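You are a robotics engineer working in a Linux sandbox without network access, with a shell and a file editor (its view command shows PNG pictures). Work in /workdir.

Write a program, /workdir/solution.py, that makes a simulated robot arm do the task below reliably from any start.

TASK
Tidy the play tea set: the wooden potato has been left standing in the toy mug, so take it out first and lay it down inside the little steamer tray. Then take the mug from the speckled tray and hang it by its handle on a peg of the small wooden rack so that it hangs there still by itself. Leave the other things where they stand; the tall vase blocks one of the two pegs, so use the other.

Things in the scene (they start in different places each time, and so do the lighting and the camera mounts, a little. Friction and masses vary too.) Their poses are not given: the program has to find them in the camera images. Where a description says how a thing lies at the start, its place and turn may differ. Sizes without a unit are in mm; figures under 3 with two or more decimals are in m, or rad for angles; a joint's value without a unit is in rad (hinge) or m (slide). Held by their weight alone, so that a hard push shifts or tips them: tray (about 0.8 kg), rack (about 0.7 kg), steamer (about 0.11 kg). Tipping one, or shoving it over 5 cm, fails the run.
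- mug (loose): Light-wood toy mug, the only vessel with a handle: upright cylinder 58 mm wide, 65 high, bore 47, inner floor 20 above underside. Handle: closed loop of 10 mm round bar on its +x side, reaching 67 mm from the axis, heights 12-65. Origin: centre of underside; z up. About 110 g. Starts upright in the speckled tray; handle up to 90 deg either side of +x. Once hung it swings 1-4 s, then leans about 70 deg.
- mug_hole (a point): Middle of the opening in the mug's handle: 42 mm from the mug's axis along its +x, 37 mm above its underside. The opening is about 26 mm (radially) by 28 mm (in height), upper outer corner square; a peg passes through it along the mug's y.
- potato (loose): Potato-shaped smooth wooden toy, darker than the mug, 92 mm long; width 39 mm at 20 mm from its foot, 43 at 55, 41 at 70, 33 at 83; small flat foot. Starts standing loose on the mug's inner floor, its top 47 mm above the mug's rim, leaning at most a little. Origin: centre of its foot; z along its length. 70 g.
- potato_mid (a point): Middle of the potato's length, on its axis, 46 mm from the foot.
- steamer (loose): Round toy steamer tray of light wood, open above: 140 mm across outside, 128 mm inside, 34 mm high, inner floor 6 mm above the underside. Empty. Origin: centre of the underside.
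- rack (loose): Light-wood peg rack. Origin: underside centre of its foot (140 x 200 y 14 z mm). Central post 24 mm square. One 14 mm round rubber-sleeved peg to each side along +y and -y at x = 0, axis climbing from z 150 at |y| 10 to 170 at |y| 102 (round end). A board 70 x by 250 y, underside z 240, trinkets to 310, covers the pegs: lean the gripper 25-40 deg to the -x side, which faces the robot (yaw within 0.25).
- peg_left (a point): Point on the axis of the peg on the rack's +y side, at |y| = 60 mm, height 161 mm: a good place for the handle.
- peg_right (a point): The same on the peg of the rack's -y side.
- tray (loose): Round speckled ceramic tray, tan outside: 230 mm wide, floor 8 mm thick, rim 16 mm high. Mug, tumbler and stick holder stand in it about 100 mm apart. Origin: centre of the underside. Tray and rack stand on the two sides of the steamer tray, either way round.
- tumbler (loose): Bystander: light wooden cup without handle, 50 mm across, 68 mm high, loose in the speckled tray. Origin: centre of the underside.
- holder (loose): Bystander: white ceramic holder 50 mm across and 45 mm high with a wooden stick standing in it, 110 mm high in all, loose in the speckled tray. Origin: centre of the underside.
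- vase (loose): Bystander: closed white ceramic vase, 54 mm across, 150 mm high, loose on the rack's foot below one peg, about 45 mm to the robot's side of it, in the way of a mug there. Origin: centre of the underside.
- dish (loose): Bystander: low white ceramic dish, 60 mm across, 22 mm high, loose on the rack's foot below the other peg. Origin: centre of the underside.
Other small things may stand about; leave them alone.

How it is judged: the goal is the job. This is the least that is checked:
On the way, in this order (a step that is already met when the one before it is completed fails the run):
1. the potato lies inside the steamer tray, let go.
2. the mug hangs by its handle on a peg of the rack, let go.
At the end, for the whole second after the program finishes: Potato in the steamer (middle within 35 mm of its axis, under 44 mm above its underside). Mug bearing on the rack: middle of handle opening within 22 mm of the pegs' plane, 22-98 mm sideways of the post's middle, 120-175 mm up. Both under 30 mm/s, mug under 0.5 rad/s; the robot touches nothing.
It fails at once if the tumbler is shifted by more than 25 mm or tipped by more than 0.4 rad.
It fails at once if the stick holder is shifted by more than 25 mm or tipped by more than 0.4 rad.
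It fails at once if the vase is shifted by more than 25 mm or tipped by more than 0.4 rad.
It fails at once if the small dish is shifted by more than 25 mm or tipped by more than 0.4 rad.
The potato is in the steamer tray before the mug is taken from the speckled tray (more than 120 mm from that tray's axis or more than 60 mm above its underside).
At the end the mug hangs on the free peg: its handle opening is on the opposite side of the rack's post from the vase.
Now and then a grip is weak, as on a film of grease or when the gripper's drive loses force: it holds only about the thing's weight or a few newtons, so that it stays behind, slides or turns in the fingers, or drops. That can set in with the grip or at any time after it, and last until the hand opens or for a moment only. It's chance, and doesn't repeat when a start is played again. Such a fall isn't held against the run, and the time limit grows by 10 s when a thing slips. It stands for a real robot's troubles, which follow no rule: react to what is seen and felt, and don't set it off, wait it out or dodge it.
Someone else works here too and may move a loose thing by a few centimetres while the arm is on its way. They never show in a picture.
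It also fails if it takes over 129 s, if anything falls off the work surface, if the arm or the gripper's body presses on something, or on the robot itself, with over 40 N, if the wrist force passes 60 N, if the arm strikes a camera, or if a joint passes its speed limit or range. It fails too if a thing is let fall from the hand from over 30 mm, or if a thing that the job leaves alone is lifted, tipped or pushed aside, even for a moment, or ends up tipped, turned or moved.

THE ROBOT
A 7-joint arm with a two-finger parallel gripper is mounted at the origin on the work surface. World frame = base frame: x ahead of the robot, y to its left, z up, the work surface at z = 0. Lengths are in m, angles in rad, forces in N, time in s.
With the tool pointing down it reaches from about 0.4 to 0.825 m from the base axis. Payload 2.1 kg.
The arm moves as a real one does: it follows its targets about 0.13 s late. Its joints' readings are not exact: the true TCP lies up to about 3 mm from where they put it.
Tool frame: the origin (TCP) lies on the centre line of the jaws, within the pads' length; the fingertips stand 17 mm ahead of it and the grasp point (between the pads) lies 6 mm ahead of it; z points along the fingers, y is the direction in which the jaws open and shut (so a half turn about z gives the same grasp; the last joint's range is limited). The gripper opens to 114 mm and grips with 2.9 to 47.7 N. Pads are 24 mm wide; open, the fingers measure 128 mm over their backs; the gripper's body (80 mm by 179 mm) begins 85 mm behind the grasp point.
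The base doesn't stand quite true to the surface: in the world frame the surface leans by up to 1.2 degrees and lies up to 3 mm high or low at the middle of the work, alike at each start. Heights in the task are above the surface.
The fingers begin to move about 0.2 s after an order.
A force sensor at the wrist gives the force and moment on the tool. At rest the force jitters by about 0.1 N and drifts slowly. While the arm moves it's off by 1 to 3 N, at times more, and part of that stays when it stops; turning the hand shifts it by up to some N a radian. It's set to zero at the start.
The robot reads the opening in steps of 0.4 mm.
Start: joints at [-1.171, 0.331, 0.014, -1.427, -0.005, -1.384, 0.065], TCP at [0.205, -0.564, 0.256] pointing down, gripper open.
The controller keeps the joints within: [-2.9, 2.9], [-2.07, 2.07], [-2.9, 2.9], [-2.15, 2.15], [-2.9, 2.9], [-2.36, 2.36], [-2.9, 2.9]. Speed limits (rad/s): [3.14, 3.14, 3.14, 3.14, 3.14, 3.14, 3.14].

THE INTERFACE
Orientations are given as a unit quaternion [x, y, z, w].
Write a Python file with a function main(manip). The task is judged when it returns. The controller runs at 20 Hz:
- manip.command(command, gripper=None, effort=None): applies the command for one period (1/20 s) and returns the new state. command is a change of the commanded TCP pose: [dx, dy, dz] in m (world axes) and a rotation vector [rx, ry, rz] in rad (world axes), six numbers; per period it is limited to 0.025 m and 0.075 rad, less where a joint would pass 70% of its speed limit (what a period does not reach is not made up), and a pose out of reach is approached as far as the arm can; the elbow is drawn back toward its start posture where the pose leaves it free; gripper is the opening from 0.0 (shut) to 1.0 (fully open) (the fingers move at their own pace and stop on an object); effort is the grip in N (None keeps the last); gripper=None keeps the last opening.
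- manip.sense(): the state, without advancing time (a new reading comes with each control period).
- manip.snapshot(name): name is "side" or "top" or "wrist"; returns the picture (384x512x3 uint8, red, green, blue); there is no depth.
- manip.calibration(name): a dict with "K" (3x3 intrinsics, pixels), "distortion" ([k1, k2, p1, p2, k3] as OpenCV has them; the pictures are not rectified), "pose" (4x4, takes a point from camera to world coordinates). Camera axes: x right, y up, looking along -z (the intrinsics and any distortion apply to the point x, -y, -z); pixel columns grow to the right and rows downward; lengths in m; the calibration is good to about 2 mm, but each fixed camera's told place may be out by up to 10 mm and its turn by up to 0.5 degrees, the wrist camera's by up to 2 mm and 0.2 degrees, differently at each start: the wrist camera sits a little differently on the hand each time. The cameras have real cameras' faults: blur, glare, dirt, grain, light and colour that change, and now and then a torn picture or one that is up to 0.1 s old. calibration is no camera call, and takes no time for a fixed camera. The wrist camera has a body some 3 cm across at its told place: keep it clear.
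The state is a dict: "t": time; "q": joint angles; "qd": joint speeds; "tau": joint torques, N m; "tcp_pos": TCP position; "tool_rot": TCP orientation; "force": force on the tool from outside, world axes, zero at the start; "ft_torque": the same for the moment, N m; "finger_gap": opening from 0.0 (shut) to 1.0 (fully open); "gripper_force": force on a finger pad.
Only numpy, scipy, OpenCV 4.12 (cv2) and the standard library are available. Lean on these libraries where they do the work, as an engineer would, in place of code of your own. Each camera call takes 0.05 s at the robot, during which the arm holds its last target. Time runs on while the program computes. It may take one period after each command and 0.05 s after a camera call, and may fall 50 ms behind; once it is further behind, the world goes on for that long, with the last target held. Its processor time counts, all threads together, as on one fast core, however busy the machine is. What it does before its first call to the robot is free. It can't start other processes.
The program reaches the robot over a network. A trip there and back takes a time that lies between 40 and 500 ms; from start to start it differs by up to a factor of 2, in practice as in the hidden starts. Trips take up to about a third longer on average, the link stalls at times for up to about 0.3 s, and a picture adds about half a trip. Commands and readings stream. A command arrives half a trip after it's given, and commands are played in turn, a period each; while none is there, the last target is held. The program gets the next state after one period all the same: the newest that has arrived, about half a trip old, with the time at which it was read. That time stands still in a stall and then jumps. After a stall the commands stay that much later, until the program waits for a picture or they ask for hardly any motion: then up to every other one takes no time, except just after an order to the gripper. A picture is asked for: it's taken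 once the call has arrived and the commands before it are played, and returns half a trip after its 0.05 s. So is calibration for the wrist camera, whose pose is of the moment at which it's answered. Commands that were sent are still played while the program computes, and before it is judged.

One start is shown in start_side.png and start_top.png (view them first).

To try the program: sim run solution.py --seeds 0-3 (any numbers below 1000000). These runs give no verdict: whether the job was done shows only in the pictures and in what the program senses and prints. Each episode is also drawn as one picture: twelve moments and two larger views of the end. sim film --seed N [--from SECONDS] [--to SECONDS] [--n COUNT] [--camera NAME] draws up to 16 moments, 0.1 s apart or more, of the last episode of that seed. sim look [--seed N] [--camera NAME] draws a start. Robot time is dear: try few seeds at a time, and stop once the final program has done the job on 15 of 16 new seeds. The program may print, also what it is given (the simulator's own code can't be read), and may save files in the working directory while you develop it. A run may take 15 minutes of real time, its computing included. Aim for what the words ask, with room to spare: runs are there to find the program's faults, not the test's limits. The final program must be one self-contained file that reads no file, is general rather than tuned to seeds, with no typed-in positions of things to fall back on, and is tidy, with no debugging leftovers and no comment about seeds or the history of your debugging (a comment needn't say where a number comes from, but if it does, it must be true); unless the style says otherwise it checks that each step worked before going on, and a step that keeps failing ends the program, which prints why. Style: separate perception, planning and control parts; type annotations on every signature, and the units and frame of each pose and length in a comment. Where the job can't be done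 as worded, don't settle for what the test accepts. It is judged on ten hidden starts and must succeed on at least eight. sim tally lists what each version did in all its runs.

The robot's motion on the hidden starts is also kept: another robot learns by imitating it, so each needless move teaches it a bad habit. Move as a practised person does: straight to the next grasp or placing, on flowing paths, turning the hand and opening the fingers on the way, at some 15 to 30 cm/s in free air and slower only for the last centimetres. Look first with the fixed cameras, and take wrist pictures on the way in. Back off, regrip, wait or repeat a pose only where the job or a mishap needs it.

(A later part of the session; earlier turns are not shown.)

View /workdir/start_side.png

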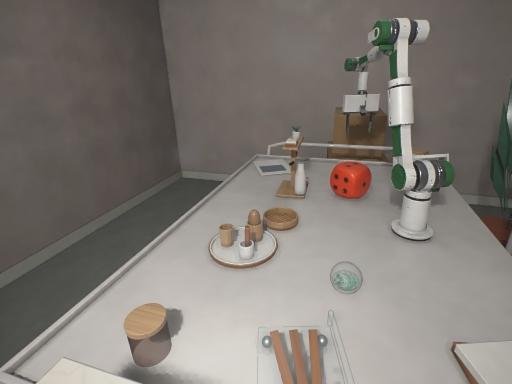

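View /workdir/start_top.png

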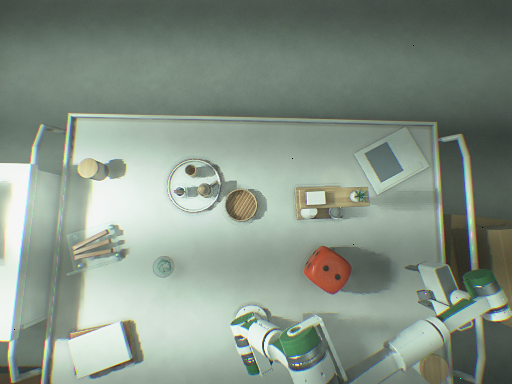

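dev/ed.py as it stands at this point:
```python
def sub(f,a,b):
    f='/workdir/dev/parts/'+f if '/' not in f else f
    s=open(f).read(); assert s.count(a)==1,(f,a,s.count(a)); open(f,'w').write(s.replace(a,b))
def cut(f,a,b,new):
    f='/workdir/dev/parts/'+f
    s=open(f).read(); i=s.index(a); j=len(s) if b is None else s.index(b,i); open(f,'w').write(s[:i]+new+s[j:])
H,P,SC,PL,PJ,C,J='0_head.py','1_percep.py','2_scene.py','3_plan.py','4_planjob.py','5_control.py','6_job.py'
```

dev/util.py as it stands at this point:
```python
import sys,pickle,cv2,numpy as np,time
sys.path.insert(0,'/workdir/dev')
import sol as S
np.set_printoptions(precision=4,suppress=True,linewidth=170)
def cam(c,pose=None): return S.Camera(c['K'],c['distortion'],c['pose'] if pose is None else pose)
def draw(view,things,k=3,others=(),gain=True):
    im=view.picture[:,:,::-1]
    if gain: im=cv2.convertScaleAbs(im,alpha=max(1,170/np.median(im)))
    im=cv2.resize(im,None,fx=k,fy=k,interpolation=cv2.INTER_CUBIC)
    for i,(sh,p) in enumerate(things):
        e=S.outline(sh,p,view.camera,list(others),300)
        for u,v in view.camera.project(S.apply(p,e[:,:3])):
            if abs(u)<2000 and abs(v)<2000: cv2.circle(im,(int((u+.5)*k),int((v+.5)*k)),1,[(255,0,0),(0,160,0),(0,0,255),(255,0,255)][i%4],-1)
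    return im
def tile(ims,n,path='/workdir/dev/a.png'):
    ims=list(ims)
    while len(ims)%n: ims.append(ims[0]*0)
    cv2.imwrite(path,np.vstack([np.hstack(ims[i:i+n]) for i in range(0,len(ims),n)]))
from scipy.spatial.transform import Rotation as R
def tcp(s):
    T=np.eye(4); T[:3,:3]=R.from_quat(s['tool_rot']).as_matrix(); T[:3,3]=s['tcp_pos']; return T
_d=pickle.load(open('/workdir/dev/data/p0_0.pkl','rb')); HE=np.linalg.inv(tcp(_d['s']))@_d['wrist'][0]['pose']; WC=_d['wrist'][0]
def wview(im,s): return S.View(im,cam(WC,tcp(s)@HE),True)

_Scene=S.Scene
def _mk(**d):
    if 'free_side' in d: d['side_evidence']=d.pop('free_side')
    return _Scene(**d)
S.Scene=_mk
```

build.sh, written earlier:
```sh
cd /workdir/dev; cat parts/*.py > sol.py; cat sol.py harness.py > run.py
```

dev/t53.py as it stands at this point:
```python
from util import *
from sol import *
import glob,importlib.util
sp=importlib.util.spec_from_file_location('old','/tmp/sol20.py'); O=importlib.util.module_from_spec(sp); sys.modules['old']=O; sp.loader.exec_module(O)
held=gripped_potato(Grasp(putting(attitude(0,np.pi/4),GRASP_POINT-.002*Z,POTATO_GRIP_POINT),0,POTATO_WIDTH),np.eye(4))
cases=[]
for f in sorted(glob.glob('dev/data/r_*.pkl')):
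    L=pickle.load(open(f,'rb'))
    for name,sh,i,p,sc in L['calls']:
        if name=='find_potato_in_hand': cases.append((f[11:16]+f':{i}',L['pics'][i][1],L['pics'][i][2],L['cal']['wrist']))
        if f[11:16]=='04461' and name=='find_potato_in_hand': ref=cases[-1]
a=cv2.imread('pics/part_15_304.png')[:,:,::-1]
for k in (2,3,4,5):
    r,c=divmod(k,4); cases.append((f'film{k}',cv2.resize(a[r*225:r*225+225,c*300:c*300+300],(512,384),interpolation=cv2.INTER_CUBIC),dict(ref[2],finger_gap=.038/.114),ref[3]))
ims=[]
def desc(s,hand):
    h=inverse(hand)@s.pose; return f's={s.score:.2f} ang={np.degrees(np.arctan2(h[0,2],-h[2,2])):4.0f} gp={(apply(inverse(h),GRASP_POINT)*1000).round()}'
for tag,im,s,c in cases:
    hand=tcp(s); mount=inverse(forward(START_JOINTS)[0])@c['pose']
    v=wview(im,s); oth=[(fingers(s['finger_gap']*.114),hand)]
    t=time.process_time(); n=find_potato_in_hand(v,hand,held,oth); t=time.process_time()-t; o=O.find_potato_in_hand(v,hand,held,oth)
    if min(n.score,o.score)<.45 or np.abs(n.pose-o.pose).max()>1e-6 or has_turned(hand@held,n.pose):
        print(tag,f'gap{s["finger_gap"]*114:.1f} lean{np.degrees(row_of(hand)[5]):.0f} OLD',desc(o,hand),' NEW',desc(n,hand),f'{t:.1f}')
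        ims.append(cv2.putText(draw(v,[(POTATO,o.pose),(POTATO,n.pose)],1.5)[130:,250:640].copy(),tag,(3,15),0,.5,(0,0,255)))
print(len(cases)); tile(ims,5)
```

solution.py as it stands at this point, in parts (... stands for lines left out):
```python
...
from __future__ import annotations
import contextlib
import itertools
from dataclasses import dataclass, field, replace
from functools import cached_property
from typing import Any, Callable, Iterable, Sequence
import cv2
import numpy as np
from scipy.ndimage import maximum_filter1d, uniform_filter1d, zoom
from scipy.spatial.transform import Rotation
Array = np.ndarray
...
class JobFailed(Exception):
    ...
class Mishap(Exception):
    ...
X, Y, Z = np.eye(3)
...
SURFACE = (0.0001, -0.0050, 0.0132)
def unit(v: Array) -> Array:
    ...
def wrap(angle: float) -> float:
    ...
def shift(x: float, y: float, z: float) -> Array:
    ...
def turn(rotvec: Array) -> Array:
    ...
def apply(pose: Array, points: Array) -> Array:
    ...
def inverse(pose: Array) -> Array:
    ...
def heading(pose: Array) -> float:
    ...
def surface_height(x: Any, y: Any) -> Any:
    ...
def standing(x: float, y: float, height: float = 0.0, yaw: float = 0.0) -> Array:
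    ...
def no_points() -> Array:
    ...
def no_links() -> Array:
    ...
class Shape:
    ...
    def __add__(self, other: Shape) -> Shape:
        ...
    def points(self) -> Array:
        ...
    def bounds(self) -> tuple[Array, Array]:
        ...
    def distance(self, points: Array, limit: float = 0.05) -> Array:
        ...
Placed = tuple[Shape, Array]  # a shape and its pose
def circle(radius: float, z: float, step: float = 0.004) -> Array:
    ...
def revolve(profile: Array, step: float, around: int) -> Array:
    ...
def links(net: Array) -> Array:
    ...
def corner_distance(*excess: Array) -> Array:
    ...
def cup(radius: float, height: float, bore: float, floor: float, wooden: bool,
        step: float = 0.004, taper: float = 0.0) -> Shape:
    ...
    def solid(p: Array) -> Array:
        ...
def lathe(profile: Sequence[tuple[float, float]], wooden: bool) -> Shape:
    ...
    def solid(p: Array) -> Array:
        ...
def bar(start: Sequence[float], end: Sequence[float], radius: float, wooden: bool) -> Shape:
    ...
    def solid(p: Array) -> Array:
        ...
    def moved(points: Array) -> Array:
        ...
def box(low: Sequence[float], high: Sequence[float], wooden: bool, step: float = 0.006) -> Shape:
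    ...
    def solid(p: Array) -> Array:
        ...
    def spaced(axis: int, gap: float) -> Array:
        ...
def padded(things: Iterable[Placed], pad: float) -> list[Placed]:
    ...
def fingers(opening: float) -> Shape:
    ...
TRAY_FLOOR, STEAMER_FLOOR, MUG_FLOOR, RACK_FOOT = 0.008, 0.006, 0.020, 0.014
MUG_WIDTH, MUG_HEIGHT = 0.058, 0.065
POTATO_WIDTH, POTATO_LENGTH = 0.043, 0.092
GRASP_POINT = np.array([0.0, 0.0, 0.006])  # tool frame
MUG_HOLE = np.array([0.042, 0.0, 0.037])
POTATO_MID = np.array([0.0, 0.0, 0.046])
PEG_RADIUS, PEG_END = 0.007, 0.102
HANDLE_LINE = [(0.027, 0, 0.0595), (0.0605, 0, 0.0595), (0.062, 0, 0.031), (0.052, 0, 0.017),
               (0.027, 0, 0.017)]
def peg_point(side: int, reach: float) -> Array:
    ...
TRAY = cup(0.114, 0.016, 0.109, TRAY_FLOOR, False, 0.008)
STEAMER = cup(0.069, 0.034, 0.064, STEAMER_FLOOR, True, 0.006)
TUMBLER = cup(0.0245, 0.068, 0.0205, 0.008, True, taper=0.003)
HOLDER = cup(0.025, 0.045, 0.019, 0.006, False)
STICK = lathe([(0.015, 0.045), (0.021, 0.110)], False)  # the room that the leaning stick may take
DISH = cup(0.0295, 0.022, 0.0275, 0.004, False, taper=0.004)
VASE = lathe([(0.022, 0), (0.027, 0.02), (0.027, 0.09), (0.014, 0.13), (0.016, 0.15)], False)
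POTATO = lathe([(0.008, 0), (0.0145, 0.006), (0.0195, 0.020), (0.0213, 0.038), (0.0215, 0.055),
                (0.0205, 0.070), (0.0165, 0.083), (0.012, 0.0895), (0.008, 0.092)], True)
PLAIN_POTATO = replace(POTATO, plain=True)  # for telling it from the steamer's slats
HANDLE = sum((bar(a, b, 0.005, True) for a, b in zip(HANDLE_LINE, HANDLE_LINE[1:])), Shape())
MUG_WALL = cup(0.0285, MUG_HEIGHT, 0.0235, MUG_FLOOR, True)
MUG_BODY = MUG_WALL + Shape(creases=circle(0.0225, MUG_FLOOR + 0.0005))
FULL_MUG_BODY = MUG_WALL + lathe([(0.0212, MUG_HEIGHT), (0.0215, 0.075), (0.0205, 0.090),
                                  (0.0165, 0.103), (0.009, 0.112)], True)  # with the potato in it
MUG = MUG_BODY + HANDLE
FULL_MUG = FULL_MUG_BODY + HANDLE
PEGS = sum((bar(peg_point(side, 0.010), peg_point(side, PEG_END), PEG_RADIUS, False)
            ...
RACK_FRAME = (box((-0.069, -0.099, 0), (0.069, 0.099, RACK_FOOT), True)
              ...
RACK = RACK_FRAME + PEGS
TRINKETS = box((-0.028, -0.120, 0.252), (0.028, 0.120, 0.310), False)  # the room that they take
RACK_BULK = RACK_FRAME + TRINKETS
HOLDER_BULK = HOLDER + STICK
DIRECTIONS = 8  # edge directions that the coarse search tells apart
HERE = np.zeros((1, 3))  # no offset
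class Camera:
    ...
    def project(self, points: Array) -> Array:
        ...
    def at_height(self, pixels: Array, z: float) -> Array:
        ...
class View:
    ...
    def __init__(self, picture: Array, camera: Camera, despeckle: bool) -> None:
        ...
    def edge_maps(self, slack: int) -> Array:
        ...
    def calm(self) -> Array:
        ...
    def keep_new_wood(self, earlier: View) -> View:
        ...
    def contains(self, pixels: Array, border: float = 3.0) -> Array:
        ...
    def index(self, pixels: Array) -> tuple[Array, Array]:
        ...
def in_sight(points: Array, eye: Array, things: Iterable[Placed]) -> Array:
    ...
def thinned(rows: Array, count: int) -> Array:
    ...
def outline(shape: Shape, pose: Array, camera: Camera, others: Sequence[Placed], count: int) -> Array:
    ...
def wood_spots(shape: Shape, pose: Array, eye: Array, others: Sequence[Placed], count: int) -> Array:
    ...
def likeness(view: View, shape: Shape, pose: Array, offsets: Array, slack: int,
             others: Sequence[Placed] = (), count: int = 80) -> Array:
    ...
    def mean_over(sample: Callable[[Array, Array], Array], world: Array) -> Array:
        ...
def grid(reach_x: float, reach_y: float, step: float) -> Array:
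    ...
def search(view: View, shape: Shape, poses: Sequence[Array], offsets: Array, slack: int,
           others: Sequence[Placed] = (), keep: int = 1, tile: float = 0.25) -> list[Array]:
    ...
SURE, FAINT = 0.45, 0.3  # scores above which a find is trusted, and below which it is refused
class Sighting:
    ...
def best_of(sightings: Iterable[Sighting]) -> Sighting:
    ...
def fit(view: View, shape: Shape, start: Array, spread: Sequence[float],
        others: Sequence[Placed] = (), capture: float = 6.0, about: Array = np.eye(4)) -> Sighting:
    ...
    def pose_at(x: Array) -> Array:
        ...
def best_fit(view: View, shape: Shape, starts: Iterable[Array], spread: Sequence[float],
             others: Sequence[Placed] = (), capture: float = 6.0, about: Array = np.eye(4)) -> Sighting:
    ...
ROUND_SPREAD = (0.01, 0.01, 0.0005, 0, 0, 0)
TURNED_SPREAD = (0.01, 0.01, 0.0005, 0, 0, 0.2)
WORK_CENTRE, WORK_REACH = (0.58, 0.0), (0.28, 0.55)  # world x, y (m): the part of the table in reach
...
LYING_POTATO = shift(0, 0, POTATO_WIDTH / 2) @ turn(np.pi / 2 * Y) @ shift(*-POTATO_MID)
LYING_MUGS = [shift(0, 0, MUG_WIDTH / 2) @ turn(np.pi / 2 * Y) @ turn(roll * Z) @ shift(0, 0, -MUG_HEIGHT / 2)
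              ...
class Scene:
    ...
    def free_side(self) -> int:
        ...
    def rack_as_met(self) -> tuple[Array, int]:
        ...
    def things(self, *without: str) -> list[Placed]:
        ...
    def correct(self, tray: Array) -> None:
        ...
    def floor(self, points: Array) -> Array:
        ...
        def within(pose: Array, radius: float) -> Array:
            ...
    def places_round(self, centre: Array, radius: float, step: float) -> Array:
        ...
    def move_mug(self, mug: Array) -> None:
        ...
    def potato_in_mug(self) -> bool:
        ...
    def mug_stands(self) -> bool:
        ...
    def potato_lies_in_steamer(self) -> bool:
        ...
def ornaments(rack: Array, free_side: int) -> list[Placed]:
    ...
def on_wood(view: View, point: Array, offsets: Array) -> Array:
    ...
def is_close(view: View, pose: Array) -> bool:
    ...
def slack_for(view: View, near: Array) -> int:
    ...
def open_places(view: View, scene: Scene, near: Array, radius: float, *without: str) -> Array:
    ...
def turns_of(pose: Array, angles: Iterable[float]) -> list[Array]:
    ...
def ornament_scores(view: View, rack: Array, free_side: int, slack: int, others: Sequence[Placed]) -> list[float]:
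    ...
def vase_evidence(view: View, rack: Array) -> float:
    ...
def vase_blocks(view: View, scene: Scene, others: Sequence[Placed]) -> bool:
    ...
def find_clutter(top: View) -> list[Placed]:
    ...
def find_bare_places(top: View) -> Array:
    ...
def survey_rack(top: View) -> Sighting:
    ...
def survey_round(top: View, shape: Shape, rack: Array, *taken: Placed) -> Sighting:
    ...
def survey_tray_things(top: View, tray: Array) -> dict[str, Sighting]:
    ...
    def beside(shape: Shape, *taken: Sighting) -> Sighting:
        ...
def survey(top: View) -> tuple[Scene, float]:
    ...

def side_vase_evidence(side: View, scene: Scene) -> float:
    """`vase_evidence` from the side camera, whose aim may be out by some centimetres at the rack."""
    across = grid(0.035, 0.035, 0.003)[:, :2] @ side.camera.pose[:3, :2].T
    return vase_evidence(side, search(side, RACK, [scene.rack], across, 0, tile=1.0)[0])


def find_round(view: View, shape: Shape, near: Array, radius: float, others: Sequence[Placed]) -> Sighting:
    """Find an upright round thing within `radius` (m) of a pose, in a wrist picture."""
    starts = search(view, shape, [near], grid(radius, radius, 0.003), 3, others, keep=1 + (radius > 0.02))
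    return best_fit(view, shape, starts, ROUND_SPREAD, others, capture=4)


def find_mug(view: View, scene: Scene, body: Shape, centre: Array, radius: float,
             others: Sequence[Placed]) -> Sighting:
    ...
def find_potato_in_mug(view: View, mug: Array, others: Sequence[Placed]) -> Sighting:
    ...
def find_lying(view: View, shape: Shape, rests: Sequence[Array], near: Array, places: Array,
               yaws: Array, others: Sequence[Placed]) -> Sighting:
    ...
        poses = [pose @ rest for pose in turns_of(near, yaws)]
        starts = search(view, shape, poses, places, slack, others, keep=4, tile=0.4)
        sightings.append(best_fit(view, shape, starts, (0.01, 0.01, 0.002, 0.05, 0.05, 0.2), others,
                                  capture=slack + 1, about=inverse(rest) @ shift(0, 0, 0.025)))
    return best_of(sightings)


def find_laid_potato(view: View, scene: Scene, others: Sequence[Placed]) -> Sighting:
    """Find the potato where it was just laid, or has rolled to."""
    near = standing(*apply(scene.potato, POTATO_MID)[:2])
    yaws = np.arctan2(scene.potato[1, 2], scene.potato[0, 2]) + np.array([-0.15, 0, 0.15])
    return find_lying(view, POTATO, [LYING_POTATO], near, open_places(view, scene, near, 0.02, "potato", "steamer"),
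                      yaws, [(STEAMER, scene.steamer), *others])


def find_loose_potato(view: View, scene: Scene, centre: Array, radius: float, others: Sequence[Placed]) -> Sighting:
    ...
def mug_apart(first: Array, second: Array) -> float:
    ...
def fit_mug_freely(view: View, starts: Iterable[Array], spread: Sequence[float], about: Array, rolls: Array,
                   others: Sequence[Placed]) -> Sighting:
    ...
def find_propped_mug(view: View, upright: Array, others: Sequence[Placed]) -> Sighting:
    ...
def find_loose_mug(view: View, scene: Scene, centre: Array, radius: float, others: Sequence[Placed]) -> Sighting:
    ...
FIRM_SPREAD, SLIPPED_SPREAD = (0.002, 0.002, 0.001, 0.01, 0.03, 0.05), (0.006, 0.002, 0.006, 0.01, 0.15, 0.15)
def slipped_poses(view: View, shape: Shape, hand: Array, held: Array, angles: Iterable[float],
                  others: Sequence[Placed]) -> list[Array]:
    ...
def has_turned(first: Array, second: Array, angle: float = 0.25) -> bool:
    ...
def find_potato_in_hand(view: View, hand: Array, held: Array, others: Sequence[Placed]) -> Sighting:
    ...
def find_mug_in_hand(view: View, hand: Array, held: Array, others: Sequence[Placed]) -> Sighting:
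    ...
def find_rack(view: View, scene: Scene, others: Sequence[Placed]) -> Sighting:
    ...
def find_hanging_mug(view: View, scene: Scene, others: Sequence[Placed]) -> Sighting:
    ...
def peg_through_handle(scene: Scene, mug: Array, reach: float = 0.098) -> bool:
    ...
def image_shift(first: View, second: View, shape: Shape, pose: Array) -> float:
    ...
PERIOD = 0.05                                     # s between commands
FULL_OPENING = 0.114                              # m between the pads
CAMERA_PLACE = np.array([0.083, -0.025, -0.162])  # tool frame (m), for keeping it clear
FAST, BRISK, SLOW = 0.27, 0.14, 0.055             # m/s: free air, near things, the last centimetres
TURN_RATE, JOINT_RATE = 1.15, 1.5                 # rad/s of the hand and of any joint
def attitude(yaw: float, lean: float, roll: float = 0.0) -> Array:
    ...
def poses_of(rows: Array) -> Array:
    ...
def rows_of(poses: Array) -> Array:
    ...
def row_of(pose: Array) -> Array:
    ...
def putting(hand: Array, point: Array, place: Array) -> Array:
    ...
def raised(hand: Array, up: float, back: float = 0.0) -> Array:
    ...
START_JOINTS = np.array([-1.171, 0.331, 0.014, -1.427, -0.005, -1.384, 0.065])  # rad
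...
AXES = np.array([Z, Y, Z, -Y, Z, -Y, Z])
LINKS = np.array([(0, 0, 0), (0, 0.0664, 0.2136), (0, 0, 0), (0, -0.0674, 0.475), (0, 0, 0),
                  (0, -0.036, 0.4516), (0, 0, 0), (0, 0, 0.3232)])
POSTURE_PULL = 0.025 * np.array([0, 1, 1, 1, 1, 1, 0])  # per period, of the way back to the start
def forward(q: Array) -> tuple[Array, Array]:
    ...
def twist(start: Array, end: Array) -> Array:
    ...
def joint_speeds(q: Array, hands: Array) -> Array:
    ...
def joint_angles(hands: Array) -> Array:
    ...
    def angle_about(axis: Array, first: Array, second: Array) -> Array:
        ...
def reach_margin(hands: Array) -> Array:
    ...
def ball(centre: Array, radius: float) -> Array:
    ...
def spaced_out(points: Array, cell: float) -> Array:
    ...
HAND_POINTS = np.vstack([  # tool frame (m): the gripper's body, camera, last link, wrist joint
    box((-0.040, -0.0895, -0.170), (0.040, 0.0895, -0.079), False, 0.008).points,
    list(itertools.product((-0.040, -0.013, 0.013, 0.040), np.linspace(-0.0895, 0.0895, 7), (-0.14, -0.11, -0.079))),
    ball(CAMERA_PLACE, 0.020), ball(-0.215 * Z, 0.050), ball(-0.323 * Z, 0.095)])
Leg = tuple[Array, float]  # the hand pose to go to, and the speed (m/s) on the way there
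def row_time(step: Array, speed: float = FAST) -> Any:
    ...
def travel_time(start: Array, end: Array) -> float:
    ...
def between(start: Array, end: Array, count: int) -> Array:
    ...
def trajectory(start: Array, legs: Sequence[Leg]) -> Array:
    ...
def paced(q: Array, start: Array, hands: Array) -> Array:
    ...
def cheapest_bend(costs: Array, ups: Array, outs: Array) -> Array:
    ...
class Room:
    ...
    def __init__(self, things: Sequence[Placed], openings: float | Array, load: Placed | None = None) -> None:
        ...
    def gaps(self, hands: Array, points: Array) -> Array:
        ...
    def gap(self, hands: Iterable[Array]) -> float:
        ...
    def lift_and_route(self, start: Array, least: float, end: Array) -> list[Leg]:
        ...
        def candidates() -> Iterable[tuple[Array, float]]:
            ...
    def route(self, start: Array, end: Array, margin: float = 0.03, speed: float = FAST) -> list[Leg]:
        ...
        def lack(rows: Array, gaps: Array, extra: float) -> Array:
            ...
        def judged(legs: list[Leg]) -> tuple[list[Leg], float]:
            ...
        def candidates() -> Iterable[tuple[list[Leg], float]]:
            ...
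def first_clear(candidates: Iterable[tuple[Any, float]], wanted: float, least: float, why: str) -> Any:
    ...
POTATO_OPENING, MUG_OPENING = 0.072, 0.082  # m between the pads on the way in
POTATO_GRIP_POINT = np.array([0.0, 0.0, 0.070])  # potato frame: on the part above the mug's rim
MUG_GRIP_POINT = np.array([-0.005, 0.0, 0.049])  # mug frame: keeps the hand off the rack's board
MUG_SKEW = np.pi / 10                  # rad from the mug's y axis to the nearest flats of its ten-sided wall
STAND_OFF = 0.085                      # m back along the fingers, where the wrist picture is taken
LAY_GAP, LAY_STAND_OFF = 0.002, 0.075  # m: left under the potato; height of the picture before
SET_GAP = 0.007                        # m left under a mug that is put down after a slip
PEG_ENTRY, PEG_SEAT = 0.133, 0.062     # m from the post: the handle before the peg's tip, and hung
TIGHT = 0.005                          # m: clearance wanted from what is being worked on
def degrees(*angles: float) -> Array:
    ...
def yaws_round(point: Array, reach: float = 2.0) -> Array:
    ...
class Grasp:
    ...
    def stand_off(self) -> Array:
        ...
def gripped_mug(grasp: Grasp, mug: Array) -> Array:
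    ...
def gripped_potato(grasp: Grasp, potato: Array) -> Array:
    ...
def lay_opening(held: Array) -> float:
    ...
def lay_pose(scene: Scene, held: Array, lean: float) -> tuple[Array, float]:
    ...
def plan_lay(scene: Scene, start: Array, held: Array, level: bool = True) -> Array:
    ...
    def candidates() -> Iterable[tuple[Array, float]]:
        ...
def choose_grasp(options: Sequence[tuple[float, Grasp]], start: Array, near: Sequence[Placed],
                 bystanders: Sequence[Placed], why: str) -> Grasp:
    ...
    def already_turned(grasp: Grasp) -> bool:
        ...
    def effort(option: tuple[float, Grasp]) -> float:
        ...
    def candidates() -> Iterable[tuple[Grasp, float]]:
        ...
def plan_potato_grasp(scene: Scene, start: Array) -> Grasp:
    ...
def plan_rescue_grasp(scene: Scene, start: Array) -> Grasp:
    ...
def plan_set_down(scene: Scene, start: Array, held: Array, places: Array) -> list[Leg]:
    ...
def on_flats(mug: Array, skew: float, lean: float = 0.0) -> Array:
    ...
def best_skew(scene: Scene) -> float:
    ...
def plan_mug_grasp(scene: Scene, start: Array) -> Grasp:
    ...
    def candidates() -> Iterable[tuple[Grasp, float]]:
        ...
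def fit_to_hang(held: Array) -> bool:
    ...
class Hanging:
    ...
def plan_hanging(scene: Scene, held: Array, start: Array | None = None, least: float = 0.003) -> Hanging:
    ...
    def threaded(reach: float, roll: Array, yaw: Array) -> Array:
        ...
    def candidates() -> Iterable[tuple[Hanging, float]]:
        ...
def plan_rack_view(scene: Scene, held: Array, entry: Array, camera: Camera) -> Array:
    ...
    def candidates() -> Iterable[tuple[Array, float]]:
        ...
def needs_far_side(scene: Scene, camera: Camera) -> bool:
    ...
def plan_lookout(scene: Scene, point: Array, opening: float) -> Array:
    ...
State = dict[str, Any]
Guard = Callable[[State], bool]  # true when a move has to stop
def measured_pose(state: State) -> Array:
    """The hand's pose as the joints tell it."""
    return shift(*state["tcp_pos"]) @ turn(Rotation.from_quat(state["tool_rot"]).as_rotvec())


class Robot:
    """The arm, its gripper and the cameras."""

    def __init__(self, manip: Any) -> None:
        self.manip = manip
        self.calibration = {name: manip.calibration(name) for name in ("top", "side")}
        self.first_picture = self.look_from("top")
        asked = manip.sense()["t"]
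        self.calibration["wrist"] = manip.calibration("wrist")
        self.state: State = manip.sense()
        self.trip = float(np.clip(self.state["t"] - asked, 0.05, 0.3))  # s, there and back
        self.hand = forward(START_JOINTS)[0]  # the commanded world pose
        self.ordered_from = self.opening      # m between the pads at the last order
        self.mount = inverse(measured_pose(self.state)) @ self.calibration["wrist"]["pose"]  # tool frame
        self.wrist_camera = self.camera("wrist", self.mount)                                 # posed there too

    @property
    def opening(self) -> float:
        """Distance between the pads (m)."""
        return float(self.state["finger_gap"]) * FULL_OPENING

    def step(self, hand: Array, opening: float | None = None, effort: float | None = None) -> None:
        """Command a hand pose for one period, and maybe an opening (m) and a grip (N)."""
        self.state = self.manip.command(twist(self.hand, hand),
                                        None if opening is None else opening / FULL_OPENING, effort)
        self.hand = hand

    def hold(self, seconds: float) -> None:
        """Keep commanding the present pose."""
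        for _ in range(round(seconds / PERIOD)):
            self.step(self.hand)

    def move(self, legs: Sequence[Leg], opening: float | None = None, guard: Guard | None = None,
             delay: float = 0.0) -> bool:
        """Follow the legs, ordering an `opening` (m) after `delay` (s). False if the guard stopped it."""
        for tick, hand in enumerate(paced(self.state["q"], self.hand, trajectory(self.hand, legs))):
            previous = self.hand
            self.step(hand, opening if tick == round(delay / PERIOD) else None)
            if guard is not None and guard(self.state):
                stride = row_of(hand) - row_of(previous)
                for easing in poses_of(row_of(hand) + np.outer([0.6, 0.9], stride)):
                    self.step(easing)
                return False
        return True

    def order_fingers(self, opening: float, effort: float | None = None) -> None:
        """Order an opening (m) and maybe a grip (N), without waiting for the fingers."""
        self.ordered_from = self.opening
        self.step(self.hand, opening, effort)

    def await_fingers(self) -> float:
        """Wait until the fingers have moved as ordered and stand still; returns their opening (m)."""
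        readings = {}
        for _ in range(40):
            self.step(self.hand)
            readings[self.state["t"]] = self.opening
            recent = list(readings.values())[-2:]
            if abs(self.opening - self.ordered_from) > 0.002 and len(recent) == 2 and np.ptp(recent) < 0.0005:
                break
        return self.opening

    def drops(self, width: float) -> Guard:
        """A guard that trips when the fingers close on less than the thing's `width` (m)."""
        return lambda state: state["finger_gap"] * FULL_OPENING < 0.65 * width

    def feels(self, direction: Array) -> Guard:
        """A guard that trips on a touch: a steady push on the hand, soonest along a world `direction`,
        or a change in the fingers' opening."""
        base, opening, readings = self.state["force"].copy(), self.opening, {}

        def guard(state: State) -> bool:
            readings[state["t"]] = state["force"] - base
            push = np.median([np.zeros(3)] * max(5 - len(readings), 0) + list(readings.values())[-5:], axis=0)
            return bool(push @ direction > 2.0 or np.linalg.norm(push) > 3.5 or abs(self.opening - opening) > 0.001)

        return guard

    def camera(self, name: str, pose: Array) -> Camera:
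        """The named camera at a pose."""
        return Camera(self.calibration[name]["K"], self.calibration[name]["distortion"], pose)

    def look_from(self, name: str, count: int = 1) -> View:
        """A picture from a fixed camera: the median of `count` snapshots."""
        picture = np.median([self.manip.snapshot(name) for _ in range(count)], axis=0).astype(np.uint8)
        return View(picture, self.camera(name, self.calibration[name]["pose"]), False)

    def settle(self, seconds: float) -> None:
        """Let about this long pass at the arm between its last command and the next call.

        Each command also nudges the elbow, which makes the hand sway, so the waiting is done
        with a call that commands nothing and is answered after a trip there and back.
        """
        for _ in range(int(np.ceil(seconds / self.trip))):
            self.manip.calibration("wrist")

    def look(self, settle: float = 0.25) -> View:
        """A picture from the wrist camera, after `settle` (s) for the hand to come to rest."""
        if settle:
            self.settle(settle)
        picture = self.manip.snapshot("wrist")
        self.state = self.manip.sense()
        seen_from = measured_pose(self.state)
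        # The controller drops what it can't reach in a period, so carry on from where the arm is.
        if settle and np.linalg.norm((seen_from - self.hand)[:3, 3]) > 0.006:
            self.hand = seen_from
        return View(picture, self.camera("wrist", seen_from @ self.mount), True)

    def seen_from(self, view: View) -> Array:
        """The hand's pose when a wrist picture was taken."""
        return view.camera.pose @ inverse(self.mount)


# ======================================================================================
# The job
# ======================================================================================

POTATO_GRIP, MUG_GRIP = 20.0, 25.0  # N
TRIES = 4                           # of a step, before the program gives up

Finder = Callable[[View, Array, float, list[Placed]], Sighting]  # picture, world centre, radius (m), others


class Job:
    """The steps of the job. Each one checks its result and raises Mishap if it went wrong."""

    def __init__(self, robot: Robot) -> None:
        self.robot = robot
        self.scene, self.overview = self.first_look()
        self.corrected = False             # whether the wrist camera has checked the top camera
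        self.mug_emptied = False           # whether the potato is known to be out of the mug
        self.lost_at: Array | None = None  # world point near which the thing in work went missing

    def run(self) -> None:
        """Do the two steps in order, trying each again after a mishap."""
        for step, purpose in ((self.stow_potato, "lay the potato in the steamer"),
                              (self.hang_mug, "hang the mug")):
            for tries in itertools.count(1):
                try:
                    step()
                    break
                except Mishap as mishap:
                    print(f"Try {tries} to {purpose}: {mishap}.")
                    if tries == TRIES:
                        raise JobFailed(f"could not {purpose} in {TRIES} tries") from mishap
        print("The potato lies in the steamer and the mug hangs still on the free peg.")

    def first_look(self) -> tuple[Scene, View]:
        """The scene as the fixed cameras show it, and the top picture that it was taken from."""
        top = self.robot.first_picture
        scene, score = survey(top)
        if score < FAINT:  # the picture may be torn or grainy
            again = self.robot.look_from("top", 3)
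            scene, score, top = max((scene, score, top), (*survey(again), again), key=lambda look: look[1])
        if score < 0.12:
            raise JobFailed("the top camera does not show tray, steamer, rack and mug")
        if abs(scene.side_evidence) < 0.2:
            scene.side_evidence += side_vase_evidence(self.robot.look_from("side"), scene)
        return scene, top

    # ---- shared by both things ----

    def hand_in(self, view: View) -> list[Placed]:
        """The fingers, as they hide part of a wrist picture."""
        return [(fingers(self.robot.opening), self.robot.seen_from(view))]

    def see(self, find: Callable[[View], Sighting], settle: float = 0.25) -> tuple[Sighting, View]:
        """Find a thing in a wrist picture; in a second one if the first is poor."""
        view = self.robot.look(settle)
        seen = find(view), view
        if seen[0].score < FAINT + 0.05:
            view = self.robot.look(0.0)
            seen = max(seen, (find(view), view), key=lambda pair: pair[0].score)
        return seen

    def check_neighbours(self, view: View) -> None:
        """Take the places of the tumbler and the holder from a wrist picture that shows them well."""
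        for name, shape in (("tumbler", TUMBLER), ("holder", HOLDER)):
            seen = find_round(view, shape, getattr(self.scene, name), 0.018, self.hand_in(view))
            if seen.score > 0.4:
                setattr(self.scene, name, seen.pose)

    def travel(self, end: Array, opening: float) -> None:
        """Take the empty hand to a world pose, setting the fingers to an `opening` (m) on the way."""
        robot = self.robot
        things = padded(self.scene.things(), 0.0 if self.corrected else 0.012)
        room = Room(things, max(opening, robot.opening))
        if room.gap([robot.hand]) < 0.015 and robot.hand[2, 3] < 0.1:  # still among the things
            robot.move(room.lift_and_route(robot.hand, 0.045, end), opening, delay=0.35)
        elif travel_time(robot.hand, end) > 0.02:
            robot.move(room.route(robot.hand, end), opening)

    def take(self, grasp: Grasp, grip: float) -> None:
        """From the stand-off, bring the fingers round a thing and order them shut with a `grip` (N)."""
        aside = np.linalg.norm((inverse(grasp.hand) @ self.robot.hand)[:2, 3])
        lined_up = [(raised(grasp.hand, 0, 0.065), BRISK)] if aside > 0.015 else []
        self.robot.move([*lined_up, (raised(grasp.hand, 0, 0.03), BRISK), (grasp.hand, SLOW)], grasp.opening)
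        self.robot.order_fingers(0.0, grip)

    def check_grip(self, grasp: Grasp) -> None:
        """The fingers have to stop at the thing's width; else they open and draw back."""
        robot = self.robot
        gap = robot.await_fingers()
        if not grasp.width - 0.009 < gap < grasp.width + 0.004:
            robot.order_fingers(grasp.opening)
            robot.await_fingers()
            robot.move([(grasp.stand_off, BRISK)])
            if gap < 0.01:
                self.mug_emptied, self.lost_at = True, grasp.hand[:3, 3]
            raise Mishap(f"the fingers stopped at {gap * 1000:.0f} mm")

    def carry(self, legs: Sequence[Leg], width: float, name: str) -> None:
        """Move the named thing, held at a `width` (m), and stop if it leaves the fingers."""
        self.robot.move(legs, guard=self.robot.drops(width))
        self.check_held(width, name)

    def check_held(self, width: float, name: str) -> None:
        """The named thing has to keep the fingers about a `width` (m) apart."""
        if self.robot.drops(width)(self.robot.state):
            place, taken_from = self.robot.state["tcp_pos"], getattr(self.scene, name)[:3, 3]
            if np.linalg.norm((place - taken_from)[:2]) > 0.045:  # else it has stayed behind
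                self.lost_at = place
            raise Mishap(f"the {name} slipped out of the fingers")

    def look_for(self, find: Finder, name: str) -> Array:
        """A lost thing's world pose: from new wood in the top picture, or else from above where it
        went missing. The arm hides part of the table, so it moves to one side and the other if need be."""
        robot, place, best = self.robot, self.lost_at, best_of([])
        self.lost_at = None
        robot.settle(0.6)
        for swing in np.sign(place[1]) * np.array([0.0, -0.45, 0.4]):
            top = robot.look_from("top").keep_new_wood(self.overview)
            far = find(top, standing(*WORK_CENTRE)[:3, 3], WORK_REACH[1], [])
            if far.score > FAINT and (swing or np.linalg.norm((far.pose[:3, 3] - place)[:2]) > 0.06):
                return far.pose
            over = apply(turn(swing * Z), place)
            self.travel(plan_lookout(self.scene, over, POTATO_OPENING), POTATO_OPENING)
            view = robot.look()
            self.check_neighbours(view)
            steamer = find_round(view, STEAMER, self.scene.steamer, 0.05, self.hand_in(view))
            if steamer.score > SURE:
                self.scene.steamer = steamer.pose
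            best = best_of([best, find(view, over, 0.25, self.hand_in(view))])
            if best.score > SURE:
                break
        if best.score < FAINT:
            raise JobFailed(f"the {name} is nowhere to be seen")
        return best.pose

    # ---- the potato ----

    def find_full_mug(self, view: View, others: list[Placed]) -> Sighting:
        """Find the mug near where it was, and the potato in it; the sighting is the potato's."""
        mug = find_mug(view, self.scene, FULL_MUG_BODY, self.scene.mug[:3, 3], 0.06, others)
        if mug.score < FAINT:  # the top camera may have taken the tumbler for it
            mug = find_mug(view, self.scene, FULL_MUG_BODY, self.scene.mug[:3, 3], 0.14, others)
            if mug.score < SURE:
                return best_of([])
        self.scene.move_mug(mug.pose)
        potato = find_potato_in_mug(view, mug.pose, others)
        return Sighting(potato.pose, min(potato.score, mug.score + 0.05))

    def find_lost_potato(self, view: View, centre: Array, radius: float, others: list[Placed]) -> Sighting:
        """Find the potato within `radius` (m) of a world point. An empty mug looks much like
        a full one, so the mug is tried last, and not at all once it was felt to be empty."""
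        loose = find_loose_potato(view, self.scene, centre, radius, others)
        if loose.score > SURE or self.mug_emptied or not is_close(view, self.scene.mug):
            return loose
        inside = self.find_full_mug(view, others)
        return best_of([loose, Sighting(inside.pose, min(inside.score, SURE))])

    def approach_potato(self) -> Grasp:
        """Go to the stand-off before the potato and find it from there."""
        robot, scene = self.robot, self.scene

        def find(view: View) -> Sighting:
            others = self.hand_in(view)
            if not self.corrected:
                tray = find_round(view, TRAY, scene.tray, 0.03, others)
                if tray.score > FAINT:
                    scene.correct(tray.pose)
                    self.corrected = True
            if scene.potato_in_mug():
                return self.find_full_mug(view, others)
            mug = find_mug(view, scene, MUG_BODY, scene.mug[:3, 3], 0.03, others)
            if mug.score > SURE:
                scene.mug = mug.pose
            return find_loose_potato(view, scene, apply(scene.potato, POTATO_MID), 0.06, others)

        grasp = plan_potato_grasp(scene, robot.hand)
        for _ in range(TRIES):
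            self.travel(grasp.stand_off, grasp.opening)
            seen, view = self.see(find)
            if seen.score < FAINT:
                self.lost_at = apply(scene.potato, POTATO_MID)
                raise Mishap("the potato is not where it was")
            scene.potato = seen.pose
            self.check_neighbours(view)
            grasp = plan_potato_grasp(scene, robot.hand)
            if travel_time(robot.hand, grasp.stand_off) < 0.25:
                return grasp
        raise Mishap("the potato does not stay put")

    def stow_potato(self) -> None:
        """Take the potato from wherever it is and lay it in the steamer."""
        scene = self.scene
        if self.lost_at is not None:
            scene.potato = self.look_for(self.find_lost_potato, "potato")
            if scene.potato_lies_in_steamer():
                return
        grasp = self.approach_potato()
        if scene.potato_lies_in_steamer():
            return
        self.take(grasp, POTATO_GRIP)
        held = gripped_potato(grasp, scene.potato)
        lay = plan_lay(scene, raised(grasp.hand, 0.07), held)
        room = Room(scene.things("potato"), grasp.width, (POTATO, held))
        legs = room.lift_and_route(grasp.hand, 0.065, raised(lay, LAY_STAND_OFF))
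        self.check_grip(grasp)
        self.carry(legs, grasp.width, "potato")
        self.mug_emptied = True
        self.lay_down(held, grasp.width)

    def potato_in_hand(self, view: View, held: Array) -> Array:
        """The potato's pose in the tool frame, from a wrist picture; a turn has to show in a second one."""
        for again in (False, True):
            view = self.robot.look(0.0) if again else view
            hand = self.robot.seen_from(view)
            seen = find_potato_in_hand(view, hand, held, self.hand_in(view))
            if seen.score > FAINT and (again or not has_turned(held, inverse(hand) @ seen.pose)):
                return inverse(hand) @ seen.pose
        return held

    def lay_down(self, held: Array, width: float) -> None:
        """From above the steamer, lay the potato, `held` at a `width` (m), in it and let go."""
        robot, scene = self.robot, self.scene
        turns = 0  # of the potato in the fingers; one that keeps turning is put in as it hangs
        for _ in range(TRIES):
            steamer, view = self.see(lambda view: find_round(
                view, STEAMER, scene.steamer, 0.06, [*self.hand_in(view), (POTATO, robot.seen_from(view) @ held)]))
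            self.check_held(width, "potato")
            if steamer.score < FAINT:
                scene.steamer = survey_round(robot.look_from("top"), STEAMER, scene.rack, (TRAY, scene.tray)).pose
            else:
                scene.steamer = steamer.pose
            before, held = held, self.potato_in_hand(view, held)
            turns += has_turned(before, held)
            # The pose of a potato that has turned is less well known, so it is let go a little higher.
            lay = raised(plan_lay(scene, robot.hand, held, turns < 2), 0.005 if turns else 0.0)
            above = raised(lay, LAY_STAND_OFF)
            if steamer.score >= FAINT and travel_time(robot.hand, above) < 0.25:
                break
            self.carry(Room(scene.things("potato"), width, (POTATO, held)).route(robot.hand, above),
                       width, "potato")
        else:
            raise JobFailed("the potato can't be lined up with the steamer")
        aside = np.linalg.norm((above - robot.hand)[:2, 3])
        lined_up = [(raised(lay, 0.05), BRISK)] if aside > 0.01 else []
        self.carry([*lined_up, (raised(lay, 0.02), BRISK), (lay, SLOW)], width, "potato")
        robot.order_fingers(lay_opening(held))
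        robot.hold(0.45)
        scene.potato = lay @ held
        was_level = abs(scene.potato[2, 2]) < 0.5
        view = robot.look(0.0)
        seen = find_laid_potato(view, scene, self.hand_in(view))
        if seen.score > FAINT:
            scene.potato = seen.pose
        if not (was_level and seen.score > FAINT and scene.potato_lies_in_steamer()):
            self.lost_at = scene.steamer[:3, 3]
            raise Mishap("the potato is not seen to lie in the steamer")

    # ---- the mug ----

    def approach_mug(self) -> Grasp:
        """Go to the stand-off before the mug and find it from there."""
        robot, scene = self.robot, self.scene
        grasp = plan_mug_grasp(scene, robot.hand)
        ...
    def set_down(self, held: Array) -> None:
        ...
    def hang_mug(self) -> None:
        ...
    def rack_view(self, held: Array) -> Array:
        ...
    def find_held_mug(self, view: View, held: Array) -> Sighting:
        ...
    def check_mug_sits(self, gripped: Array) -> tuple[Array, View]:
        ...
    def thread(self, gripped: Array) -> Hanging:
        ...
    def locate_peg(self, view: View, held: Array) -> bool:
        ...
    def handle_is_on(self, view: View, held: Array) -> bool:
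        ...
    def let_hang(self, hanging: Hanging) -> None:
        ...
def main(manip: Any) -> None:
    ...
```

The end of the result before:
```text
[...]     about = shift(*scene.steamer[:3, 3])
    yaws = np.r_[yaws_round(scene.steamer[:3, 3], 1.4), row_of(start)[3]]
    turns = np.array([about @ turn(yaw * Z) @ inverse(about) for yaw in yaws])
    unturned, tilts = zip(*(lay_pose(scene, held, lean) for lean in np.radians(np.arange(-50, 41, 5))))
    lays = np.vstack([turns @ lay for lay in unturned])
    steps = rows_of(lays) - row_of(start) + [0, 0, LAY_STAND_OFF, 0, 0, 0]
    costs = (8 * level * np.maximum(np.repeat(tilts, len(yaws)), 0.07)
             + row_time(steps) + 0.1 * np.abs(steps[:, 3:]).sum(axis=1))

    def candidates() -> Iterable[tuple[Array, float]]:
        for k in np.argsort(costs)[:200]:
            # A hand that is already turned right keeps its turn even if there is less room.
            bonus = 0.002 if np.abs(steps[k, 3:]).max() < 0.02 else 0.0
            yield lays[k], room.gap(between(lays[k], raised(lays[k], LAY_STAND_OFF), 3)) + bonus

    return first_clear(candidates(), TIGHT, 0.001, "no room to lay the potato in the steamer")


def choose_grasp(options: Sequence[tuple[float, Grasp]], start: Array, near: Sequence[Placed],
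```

```bash
cd /workdir/dev; python3 - <<'E'
from ed import *
sub(J,'''        turns = 0  # of the potato in the fingers; one that keeps turning is put in as it hangs
''','''        gripped, turns = held, 0  # a potato that keeps turning in the fingers is put in as it hangs
''')
sub(J,'''            # The pose of a potato that has turned is less well known, so it is let go a little higher.
            lay = raised(plan_lay(scene, robot.hand, held, turns < 2), 0.005 if turns else 0.0)
''','''            # The pose of a potato that has slipped is less well known, so it is let go a little higher.
            slipped = np.linalg.norm((held - gripped)[:3, 3]) > 0.008
            lay = raised(plan_lay(scene, robot.hand, held, turns < 2), 0.005 if slipped else 0.0)
''')
cut(J,"        was_level = abs(scene.potato","    # ---- the mug ----",'''        if not (abs(scene.potato[2, 2]) < 0.5 and self.potato_is_laid(above)):
            self.lost_at = scene.steamer[:3, 3]
            raise Mishap("the potato is not seen to lie in the steamer")

    def potato_is_laid(self, above: Array) -> bool:
        """Whether the potato that was just let go shows in the steamer. A thing in the tray may
        hide it, and then the look is taken from the hand pose `above`, on the way out."""
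        robot, scene = self.robot, self.scene
        for hidden in (False, True):
            if hidden:
                robot.move([(above, BRISK)])
            view = robot.look(0.25 if hidden else 0.0)
            seen = find_laid_potato(view, scene, self.hand_in(view))
            if seen.score > FAINT:
                scene.potato = seen.pose
                if scene.potato_lies_in_steamer():
                    return True
        return False

''')
E
sh build.sh; cat > t55.py <<'E'
from util import *
from sol import *
import glob
for f in sorted(glob.glob('dev/data/r_*.pkl')):
    L=pickle.load(open(f,'rb')); st=None
    for name,sh,i,p,sc in L['calls']:
        if sh==['STEAMER'] and name=='find_round': st=p
        if name=='find_laid_potato':
            pts=apply(inverse(st)@p,POTATO.points); print(f[11:16],round(sc,2),np.hypot(*pts[:,:2].T).max().round(3),pts[:,2].max().round(3))
E
cd ..; python3 dev/t55.py | paste - - -; echo "[(1,28,14,'weak')]" > dev/fault.txt; sim run dev/run.py --seeds 304-305; echo "[]" > dev/fault.txt
```

```text
04461 0.44 0.056 0.048	15481 0.38 0.054 0.049	38598 0.57 0.059 0.048
44656 0.56 0.056 0.048	51094 0.47 0.057 0.051	56664 0.48 0.061 0.049
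60491 0.51 0.058 0.048	63341 0.65 0.051 0.052	84047 0.49 0.061 0.05
98879 0.53 0.051 0.048		
seed 304: ran (33.98 s, 2.37 s of it while the program computed)
  peaks (forces smoothed over 0.04 s; joint_speed as a share of its limit): {'wrist_N': 7.3, 'joint_speed': 0.58}
  printed:
      survey 0.57 side 0.27 steamer=[502. 122.]/0.00 mug=[ 556. -108.]/-1.04 rack=[592. 339.]/0.07 cpu=1.20
        3.8 roundTRAY #1 s=0.68 p=[606 -82  -5] h=0.00
        3.8 mugFULL_MUG_BODY #1 s=0.55 p=[ 556 -112    4] h=-1.04
        3.8 potato_in_mug #1 s=0.65 p=[ 556 -112   24] h=-1.04
            lay [-10.   0.  45.] cpu=0.07
            grip 41.9 19.9 off [0.2 0.1 0.2]
       FAULT weak
       10.1 roundSTEAMER #2 s=0.59 p=[503 122  -2] h=0.00
       10.1 potato_in_hand s=0.55 apart=2.6 z=[ 0.68 -0.   -0.73] cpu=0.0
            lay [-10.   0.  45.] cpu=0.01
       13.0 laid_potato #3 s=0.46 p=[472 132  26] h=1.74 z=[ 0.95 -0.32 -0.01]
            hang [ -0. -41.] cpu=0.03
       15.4 loose_mug #4 s=0.68 p=[ 558 -111    4] h=-1.03
            hang [ -0. -41.] cpu=0.03
       18.0 plan_rack_view cpu=0.38
            grip 56.7 25.0 off [-0.4  0.1  0.3]
       22.1 mug_in_hand s=0.58 apart=2.5 z=[ 0.02 -0.   -1.  ] cpu=0.1
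       22.1 rack #5 s=0.76 p=[590 337   1] h=0.06
            hang [  0. -41.] cpu=0.03
       25.7 mug_in_hand s=0.57 apart=2.1 z=[-0. -0. -1.] cpu=0.9
       25.7 rack #6 s=0.60 p=[591 336   1] h=0.08
       28.3 hanging_mug #7 s=0.65 p=[607 389  96] h=-0.23 z=[-0.87  0.16  0.47]
       28.3 hanging_mug #8 s=0.65 p=[605 390  96] h=-0.23 z=[-0.86  0.14  0.49]
       28.3 image_shift 0.42
    The potato lies in the steamer and the mug hangs still on the free peg.
    log 04461
seed 305: ran (36.8 s, 2.58 s of it while the program computed)
  peaks (forces smoothed over 0.04 s; joint_speed as a share of its limit): {'wrist_N': 3.51, 'joint_speed': 0.53}; upsets: ['steamer was moved 32 mm at 4.8 s']
  printed:
      survey 0.49 side 0.11 steamer=[426.  52.]/0.00 mug=[554. 269.]/-0.24 rack=[ 545. -224.]/0.03 cpu=1.35
        0.0 side_vase_evidence 0.48
        5.8 roundTRAY #2 s=0.59 p=[502 259   1] h=0.00
        5.8 mugFULL_MUG_BODY #2 s=0.59 p=[551 260   8] h=-0.20
        5.8 potato_in_mug #2 s=0.62 p=[551 260  28] h=-0.20
            lay [60.  0. 40.] cpu=0.05
            grip 41.9 20.0 off [0.2 0.3 0.3]
       FAULT weak
       11.7 roundSTEAMER #3 s=0.64 p=[410  76  -2] h=0.00
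       11.7 potato_in_hand s=0.49 apart=1.3 z=[ 0.69  0.   -0.73] cpu=0.0
            lay [60.  0. 40.] cpu=0.04
       14.8 laid_potato #4 s=0.24 p=[389  40  25] h=2.07 z=[0.5  0.87 0.01]
       16.3 laid_potato #5 s=0.54 p=[386  35  24] h=1.42 z=[0.5  0.86 0.03]
            hang [ 28. -27.] cpu=0.07
            hang [ 36. -25.] cpu=0.13
       19.5 loose_mug #6 s=0.59 p=[551 263   8] h=-0.18
            hang [ 28. -27.] cpu=0.09
            grip 56.7 25.0 off [-0.6 -0.5 -1.5]
       25.2 mug_in_hand s=0.52 apart=0.8 z=[ 0.01  0.   -1.  ] cpu=0.1
       25.2 rack #7 s=0.39 p=[ 546 -233   -7] h=0.03 cpu=0.3
            hang [ 28. -27.] cpu=0.07
       28.8 mug_in_hand s=0.41 apart=0.1 z=[ 0.01  0.   -1.  ] cpu=0.9
       28.8 rack #8 s=0.56 p=[ 546 -233   -7] h=0.03
       31.5 hanging_mug #9 s=0.61 p=[ 563 -180   88] h=-0.26 z=[-0.86  0.19  0.47]
       31.5 hanging_mug #10 s=0.58 p=[ 566 -182   89] h=-0.23 z=[-0.89  0.17  0.42]
       31.5 image_shift 0.49
    The potato lies in the steamer and the mug hangs still on the free peg.
    log 15481
seed 304 drawn, picture: /workdir/pics/film_54_304.png
seed 305 drawn, picture: /workdir/pics/film_54_305.png
2 run
```

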